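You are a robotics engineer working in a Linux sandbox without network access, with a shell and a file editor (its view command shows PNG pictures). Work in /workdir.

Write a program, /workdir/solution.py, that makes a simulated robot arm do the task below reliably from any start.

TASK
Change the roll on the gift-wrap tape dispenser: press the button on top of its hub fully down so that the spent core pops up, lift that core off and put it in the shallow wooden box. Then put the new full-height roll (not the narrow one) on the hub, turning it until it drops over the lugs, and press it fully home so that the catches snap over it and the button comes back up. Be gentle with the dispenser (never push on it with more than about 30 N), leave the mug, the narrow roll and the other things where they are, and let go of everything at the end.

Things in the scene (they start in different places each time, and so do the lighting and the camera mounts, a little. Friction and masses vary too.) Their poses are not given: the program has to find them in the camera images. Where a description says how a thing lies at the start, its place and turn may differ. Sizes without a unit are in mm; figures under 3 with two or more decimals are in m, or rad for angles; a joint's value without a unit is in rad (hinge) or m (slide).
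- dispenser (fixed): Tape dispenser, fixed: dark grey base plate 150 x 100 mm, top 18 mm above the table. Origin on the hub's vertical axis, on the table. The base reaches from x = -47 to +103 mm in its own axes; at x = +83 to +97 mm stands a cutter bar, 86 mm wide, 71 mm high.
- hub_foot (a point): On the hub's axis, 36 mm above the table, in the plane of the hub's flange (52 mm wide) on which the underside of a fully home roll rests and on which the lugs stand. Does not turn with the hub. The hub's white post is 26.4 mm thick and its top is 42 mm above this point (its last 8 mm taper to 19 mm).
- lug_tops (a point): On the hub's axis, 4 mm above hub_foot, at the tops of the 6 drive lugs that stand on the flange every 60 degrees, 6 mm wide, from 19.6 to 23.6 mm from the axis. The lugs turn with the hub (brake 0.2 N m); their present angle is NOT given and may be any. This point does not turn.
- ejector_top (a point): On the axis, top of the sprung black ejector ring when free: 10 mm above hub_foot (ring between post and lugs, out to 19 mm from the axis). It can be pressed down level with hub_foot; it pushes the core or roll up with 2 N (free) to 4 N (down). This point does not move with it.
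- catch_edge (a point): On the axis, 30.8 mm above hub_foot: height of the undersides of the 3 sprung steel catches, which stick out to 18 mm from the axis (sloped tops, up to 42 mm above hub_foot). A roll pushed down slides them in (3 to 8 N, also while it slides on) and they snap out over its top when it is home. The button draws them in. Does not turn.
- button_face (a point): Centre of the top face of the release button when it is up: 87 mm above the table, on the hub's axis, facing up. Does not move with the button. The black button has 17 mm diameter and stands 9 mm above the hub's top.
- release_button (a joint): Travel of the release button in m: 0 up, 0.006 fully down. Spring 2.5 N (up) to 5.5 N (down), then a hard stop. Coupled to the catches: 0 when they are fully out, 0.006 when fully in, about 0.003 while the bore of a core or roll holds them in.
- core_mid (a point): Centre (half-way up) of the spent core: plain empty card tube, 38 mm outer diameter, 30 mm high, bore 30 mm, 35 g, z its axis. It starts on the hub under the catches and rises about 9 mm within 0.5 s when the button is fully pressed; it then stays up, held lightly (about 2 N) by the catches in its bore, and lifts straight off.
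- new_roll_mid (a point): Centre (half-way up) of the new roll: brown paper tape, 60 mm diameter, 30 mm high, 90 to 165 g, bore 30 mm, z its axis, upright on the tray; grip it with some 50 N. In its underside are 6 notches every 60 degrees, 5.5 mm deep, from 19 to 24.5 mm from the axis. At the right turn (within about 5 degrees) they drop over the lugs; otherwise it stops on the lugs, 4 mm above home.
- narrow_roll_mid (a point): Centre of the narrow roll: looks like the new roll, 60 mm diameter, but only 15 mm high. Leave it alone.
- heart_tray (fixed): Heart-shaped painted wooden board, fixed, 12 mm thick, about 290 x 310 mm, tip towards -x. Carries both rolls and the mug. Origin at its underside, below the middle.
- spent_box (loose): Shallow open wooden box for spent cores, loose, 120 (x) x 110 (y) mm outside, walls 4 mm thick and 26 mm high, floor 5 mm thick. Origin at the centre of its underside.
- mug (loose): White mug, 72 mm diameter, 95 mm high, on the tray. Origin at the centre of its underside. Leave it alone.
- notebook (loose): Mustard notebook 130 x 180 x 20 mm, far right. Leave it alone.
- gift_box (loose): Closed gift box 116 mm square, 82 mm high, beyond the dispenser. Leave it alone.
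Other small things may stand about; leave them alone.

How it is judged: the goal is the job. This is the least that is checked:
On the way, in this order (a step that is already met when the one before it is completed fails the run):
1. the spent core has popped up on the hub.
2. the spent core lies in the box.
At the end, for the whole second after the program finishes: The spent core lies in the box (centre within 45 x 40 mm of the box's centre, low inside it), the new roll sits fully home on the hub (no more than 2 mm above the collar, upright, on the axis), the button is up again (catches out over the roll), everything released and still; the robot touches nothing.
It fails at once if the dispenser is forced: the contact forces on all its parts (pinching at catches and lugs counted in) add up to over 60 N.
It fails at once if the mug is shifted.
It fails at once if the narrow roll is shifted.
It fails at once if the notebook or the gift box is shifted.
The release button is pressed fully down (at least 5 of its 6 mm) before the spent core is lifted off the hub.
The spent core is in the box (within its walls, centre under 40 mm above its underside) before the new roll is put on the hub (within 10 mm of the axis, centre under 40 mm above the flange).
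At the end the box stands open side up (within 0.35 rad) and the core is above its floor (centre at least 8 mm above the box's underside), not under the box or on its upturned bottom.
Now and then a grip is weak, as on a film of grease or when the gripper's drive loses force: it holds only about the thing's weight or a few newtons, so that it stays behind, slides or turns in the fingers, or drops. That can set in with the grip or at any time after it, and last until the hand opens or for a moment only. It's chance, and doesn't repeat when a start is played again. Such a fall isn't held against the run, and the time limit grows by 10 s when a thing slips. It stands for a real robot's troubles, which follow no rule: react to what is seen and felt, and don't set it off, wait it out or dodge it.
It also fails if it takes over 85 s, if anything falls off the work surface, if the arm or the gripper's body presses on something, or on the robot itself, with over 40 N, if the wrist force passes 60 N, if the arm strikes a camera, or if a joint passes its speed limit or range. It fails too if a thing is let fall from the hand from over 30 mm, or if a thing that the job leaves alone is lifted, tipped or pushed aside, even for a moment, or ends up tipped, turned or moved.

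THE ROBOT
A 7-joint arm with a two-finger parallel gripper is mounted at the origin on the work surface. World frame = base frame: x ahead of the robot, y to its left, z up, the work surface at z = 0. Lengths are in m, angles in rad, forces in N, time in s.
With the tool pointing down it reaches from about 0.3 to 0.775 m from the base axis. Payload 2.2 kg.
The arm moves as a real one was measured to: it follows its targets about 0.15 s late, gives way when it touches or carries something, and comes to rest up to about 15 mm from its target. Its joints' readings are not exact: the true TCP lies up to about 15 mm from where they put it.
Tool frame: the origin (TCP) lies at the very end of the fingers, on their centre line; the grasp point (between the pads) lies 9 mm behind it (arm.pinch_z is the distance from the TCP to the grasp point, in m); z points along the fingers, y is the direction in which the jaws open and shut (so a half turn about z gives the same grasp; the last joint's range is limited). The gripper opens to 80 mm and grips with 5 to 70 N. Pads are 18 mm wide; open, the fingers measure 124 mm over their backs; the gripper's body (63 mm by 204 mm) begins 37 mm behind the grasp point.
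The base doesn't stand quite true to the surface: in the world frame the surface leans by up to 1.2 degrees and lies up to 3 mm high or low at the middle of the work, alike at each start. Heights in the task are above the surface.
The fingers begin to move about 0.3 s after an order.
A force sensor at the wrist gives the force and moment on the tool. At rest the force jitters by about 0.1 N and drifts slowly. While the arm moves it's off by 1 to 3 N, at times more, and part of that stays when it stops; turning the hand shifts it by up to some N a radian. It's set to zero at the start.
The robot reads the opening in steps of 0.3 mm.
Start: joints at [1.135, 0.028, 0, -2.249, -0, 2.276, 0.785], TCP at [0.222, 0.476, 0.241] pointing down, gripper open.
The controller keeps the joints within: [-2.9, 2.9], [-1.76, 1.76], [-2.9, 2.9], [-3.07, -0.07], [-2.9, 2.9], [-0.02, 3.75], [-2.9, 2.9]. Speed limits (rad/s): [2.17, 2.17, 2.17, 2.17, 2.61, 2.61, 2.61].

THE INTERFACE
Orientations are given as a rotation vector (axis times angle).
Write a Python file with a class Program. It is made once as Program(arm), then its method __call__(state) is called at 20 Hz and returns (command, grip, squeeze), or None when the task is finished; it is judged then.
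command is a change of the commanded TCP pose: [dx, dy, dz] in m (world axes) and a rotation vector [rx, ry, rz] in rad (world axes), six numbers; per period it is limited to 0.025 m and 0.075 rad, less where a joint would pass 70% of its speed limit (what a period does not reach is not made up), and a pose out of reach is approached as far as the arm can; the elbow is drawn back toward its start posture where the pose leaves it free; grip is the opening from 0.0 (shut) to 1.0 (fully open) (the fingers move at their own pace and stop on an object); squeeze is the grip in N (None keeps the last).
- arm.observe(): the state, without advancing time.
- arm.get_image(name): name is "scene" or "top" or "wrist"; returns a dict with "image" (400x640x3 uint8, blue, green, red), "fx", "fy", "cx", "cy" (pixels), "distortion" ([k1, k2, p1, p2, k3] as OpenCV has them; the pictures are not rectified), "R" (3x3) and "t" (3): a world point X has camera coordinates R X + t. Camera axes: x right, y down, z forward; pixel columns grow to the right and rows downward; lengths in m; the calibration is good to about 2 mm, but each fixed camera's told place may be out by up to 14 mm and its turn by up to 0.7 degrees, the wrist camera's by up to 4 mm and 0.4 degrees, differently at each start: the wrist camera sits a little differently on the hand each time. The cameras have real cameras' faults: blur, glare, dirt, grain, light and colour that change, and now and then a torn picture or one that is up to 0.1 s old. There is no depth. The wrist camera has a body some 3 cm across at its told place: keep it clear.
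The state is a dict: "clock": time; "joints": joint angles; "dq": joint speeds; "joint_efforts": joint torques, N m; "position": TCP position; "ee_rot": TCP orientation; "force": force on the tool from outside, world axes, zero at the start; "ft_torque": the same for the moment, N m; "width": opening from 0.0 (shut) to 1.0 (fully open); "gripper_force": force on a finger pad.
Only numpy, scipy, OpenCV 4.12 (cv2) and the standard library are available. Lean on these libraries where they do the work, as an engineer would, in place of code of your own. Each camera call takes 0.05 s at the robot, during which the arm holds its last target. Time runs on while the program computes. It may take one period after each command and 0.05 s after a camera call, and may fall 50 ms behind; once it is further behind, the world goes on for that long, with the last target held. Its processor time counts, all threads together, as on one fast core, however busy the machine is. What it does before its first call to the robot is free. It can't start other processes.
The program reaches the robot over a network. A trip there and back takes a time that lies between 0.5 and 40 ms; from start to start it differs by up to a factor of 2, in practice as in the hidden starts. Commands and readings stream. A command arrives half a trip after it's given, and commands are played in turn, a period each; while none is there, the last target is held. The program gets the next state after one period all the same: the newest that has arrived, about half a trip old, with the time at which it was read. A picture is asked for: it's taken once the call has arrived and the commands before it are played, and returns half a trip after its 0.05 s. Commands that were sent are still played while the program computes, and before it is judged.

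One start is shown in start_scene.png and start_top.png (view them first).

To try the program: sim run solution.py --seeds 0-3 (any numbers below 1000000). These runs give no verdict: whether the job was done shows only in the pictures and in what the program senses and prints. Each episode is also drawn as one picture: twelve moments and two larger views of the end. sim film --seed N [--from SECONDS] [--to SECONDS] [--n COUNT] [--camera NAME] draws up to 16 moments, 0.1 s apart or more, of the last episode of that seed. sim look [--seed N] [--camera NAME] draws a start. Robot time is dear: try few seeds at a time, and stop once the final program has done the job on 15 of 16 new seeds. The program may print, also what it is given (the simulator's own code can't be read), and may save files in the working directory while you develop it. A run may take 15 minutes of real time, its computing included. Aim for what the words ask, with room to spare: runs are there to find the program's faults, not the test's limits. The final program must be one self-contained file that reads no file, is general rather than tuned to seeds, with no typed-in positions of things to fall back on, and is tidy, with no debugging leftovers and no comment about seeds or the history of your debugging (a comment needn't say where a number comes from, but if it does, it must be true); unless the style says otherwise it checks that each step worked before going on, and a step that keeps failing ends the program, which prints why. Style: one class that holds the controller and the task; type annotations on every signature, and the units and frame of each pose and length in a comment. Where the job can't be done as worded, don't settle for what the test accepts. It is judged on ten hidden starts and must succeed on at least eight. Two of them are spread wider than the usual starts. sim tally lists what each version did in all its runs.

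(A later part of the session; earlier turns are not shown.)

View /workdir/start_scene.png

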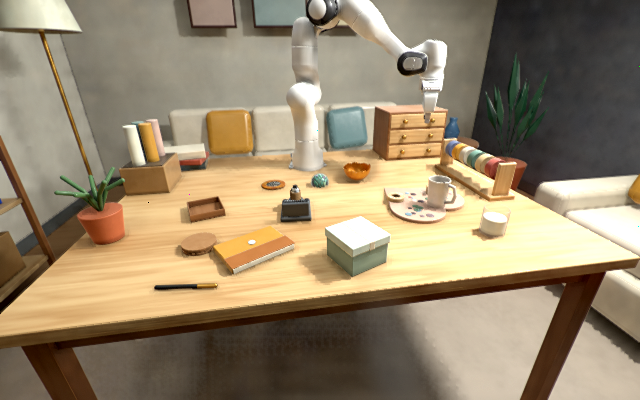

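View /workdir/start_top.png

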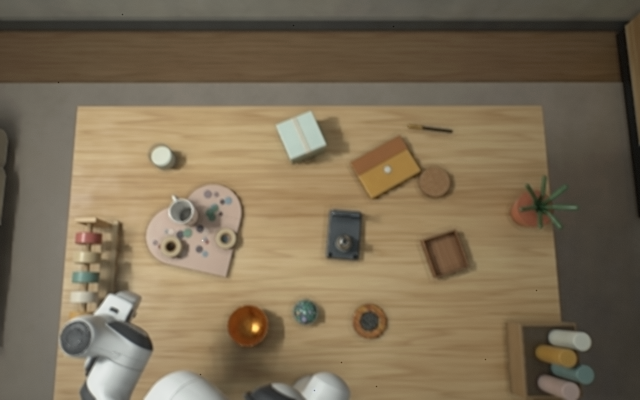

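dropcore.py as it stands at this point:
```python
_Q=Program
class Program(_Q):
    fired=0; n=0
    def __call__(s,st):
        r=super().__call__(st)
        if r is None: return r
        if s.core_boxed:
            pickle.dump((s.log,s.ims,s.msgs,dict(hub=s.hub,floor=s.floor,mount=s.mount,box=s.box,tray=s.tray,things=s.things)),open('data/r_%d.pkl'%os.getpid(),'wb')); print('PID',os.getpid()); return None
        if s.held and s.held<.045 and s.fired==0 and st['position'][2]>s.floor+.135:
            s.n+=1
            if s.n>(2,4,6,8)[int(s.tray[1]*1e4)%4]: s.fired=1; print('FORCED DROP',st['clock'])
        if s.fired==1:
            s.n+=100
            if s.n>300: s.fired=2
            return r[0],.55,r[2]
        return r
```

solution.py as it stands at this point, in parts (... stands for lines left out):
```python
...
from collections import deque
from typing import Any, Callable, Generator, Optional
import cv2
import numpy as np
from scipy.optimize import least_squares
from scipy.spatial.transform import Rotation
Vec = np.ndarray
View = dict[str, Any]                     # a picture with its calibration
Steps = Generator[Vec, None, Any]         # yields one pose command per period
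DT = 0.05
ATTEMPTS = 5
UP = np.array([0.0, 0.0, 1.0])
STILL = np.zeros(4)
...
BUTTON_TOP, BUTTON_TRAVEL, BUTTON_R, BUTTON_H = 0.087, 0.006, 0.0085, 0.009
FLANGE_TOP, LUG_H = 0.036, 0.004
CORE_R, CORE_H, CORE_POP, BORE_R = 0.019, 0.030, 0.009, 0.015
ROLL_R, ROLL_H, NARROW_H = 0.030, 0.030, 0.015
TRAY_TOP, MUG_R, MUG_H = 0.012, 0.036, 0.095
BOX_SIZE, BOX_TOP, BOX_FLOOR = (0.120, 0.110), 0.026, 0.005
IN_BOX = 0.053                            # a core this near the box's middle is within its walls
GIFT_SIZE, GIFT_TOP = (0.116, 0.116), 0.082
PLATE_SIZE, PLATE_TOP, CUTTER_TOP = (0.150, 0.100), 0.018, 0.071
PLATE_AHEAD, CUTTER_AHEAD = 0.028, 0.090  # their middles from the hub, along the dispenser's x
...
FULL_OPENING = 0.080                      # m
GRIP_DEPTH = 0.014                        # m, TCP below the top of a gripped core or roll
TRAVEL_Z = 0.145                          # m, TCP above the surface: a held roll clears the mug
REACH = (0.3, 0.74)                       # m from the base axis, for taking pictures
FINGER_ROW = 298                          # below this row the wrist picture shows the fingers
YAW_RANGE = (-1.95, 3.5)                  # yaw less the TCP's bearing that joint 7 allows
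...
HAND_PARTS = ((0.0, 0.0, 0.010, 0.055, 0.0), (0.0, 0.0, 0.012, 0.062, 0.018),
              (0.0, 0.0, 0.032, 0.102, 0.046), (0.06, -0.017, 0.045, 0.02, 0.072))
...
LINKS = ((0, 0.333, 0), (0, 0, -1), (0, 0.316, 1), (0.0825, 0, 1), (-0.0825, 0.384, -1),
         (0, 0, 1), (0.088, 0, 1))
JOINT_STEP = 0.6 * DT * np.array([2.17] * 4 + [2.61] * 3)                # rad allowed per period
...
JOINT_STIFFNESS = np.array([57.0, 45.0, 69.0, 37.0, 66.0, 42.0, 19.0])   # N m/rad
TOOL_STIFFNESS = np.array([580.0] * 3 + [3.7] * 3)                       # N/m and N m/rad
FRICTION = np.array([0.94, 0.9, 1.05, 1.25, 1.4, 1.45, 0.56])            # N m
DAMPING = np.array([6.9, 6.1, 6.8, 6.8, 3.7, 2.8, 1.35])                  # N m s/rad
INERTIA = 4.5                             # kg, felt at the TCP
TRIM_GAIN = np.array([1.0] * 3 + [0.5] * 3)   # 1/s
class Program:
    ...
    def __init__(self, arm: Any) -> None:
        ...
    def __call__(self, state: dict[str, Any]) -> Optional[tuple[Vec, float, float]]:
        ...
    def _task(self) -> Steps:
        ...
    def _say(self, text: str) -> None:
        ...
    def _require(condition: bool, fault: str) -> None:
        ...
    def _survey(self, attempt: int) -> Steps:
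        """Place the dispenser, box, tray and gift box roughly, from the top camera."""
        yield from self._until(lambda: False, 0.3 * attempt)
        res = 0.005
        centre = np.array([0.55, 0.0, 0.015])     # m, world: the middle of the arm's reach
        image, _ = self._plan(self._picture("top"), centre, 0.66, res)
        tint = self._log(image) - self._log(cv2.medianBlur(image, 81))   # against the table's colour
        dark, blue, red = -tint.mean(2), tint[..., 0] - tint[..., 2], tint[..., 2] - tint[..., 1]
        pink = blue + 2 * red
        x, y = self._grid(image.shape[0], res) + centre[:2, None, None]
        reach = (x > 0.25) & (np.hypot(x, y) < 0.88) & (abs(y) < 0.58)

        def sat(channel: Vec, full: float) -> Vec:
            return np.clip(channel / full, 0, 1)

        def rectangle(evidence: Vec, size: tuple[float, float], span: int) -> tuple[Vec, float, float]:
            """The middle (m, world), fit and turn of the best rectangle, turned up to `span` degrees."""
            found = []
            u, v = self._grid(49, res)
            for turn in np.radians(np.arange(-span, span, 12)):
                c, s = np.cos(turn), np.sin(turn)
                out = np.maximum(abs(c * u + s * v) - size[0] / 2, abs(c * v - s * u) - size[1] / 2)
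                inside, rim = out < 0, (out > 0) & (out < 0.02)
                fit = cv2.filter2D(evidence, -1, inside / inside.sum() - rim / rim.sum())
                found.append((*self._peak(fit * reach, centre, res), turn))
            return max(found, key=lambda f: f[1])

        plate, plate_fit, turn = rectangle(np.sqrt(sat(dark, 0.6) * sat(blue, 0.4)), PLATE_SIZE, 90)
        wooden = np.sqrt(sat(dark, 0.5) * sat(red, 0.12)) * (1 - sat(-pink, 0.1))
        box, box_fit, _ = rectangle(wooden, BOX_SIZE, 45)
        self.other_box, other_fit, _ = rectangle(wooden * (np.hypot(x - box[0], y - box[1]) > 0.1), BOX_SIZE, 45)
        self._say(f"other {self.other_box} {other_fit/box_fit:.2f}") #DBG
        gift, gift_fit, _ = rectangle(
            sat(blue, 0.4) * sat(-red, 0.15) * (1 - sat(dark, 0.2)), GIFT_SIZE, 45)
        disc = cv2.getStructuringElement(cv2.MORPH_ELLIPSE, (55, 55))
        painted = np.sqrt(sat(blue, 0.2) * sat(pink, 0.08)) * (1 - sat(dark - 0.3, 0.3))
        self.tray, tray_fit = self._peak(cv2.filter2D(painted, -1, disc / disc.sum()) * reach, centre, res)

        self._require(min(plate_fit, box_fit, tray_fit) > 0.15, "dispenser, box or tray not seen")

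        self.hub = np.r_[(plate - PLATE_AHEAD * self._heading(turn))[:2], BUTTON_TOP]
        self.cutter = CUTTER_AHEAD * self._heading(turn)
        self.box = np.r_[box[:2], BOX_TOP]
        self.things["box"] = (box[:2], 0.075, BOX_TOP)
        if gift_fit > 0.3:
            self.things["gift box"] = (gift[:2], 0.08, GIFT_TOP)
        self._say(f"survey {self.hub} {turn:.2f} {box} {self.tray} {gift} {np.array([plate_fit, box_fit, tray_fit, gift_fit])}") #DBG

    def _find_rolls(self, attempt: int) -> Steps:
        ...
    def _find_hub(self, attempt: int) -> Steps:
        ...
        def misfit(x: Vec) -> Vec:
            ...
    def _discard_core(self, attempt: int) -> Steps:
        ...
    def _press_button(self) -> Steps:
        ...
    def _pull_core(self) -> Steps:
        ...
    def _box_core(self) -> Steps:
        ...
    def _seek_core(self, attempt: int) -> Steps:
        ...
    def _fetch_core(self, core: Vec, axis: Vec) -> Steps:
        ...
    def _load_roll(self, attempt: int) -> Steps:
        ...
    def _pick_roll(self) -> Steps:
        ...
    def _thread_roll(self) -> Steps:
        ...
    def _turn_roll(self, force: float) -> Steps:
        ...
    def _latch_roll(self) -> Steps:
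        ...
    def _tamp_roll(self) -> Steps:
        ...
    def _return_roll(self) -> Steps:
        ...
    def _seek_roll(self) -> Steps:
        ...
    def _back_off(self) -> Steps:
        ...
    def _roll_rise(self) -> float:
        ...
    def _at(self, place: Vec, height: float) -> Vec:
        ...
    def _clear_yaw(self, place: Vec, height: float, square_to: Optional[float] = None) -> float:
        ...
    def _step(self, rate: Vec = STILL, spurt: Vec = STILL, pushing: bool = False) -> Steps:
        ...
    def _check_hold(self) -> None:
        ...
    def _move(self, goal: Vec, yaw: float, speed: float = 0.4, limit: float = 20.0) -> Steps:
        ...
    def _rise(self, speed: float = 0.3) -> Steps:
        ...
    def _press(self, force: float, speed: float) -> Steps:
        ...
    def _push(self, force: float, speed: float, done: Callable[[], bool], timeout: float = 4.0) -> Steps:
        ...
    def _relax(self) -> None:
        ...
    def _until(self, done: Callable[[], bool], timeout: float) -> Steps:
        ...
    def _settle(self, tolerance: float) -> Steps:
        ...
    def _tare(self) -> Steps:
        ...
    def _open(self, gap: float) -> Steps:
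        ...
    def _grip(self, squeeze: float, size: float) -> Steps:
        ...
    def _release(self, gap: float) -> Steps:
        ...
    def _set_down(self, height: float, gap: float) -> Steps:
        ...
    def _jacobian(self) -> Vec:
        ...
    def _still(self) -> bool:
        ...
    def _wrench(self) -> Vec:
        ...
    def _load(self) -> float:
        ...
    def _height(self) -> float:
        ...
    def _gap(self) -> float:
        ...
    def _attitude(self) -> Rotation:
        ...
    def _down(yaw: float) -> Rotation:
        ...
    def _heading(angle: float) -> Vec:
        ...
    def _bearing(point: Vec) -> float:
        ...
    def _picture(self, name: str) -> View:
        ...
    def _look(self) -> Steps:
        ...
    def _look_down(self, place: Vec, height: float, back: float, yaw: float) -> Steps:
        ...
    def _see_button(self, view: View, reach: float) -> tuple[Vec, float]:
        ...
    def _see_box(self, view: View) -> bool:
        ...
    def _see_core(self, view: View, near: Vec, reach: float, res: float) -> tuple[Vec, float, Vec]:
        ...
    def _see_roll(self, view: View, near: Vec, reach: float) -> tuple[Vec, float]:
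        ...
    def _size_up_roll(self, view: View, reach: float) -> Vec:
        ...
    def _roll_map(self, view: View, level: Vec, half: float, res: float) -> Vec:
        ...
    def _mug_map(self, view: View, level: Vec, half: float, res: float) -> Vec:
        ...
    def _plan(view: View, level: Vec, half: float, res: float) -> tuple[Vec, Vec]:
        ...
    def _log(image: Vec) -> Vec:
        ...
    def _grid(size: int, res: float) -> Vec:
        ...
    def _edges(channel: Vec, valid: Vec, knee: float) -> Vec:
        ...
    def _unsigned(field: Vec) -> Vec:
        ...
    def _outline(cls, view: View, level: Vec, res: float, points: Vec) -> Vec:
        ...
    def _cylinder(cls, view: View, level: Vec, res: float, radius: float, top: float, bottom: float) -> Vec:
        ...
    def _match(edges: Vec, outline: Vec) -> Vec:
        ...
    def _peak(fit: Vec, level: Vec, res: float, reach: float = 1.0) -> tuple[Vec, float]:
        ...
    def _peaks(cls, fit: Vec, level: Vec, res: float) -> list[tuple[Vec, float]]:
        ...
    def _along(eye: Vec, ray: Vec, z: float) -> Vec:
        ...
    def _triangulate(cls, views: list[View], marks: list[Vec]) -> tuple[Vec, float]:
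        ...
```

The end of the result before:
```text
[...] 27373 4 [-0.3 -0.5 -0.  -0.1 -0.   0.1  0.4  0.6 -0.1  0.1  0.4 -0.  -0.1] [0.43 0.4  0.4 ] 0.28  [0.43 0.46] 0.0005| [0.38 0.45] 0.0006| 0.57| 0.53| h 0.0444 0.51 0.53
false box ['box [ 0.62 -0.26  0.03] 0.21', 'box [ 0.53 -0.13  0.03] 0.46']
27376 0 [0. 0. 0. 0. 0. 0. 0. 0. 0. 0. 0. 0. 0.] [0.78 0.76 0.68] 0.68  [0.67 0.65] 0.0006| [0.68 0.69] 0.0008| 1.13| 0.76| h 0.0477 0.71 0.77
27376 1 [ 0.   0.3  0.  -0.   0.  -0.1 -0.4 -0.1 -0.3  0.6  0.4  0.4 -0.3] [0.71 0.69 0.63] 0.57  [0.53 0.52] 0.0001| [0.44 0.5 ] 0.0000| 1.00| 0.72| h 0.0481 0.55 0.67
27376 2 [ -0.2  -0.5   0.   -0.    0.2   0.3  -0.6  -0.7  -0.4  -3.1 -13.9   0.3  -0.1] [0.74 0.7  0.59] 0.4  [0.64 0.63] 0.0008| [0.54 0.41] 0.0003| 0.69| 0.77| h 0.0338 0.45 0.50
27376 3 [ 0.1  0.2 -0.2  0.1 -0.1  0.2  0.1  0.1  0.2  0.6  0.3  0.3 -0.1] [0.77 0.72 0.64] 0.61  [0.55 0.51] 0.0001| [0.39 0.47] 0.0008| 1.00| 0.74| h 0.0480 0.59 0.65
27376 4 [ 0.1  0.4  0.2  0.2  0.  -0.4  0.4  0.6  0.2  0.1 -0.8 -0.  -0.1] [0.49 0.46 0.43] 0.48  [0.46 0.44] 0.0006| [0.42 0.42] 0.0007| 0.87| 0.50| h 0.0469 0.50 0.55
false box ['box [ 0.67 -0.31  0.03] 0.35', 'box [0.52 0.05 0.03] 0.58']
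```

```bash
cd /workdir; sed -i 's/(x > 0.25) &/(x > 0.28) \&/' solution.py; cat > st2.py <<'E'
import pickle,numpy as np,cv2
import solution as S
from multiprocessing import Pool
np.set_printoptions(precision=2,suppress=True,linewidth=200)
def deg(v,k):
    im=v['image'].astype(float); rng=np.random.default_rng(0)
    if k==1: im=im*.15+rng.normal(0,2,im.shape)
    if k==2: im=im*1.35
    if k==3: im=im*1.7
    return dict(v,rows=298,image=cv2.medianBlur(np.clip(im,0,255).astype(np.uint8),3) if k else v['image'])
D=[(pickle.load(open('data/r_%d.pkl'%pid,'rb')),h,i) for pid,h,i in((27369,46.1,8),(27371,46.6,8),(27373,43.1,8),(27376,48.2,8),(5440,44.5,9),(5441,43.2,9))]
def ev(W):
    class P(S.Program):
        def _roll_map(s,view,level,half,res):
            im,ok=s._plan(view,level,half,res); L=s._log(im)
            return sum(s._match(s._edges(L@np.float32(w),ok,k),s._cylinder(view,level,res,r,0,0)) for w,k,r in W)/len(W)
    out=[]
    for k in range(4):
        Z=[];M=[];H=[]
        for (log,ims,msgs,d),h,i in D[:4 if k>1 else 6]:
            V=[x[1] for x in ims]; p=P(None); p._say=lambda t:0; p.floor=d['floor']; lv=np.r_[d['tray'][:2],.042]; T=[]
            for v in V[1:3]:
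                m=p._roll_map(deg(v,k),lv,.2,.0014); x,y=p._grid(len(m),.0014)+lv[:2,None,None]; pk=p._peaks(m,lv,.0014)
                for q,f in pk: m=m*(np.hypot(x-q[0],y-q[1])>.03)
                M.append(pk[1][1]/m.max())
            g=[l[0] for l in log if l[0]['gripper_force']>45][0]['position']; p.roll=np.r_[g[:2],p.floor+h/1e3]
            try: Z.append((p._size_up_roll(deg(V[i],k),.03)[2]-p.floor)*1e3-h)
            except RuntimeError: Z.append(99)
        out.append('   %d z %s margin %.2f %.2f'%(k,np.round(Z,1),min(M),np.mean(M)))
    return str(W)+'\n'+'\n'.join(out)
a=((-.33,-.33,-.33),.02,.01425); c=((-1,2.3,-1),.015,.02955)
Ws=[(a,((0,-1,1),.01,.019),c),(a,((-.4,-1.3,1),.02,.019),c),(a,((-.5,-.5,.3),.015,.019),c),(a,((-1,0,0),.02,.019),c),(a,((-.5,-.5,.3),.015,.019),((-1,1.5,-.3),.015,.02955)),(a,((-.5,-.5,.3),.015,.019),((-1,1.2,0),.02,.02955)),(((0,-.3,-.7),.02,.01425),((-.5,-.5,.3),.015,.019),((-1,1.5,-.5),.015,.02955)),(((0,-.3,-.7),.02,.01425),((-.4,-1.3,1),.02,.019),((-1,1.5,-.3),.015,.02955))]
for r in Pool(4).imap(ev,Ws): print(r)
E
OMP_NUM_THREADS=1 python3 st2.py
```

```text
(((-0.33, -0.33, -0.33), 0.02, 0.01425), ((0, -1, 1), 0.01, 0.019), ((-1, 2.3, -1), 0.015, 0.02955))
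   0 z [-0.6 -1.3  1.1 -0.2  1.6  2.5] margin 1.81 2.25
   1 z [-0.4 -1.5  1.3 -0.3  2.7  2.9] margin 1.66 2.06
   2 z [ 0.1 -0.8  1.6  1.2] margin 2.14 2.48
   3 z [-0.4  4.3 -2.1  2. ] margin 1.07 1.63
(((-0.33, -0.33, -0.33), 0.02, 0.01425), ((-0.4, -1.3, 1), 0.02, 0.019), ((-1, 2.3, -1), 0.015, 0.02955))
   0 z [ 0.6 -0.2  2.2  1.4  2.4  3.9] margin 1.73 2.12
   1 z [ 0.5 -0.7  2.1  1.1  3.3  3.5] margin 1.49 1.99
   2 z [-0.1 -0.6  1.1  1.2] margin 1.91 2.17
   3 z [5.2 5.4 6.2 7.2] margin 1.09 1.51
(((-0.33, -0.33, -0.33), 0.02, 0.01425), ((-0.5, -0.5, 0.3), 0.015, 0.019), ((-1, 2.3, -1), 0.015, 0.02955))
   0 z [1.  0.1 2.6 1.8 2.7 4.4] margin 1.66 2.03
   1 z [ 0.8 -0.6  2.3  1.4  3.4  3.8] margin 1.48 1.90
   2 z [ 0.1 -0.5  1.2  1.1] margin 1.82 2.02
   3 z [5.7 5.8 8.  7.4] margin 1.16 1.48
(((-0.33, -0.33, -0.33), 0.02, 0.01425), ((-1, 0, 0), 0.02, 0.019), ((-1, 2.3, -1), 0.015, 0.02955))
   0 z [1.3 0.2 2.8 2.  2.9 4.7] margin 1.65 2.02
   1 z [ 0.8 -0.5  2.5  1.5  3.7  3.9] margin 1.49 1.88
   2 z [ 0.7 -0.4  1.5  1. ] margin 1.78 1.98
   3 z [5.9 6.2 9.  7.5] margin 1.18 1.49
(((-0.33, -0.33, -0.33), 0.02, 0.01425), ((-0.5, -0.5, 0.3), 0.015, 0.019), ((-1, 1.5, -0.3), 0.015, 0.02955))
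   0 z [2.  0.5 3.7 2.3 3.4 4.7] margin 1.35 1.91
   1 z [ 1.5 -0.2  3.6  2.1  4.   3.8] margin 1.36 1.83
   2 z [3.2 0.4 3.6 2.2] margin 1.67 1.90
   3 z [ 7.2  7.1 11.1  8.3] margin 1.04 1.33
(((-0.33, -0.33, -0.33), 0.02, 0.01425), ((-0.5, -0.5, 0.3), 0.015, 0.019), ((-1, 1.2, 0), 0.02, 0.02955))
   0 z [2.2 0.7 4.2 2.4 4.1 4.8] margin 1.24 1.82
   1 z [1.8 0.2 3.9 2.3 4.1 3.8] margin 1.26 1.79
   2 z [4.1 1.2 5.4 3.2] margin 1.60 1.79
   3 z [ 7.7  7.4 11.3  8.6] margin 1.02 1.26
(((0, -0.3, -0.7), 0.02, 0.01425), ((-0.5, -0.5, 0.3), 0.015, 0.019), ((-1, 1.5, -0.5), 0.015, 0.02955))
   0 z [3.1 2.  5.2 3.7 4.5 6.4] margin 1.13 1.67
   1 z [3.1 0.7 3.9 3.3 3.8 4.5] margin 1.14 1.60
   2 z [1.6 1.  2.5 2.4] margin 1.45 1.67
   3 z [ 6.9  7.7 10.9  8.5] margin 1.04 1.21
(((0, -0.3, -0.7), 0.02, 0.01425), ((-0.4, -1.3, 1), 0.02, 0.019), ((-1, 1.5, -0.3), 0.015, 0.02955))
   0 z [1.5 0.4 3.4 1.9 2.3 4.1] margin 1.36 2.04
   1 z [1.2 0.  3.3 1.8 2.9 3.6] margin 1.36 1.92
   2 z [2.6 0.5 3.2 2.2] margin 1.83 2.03
   3 z [6.7 6.7 9.8 7.7] margin 1.02 1.32
```

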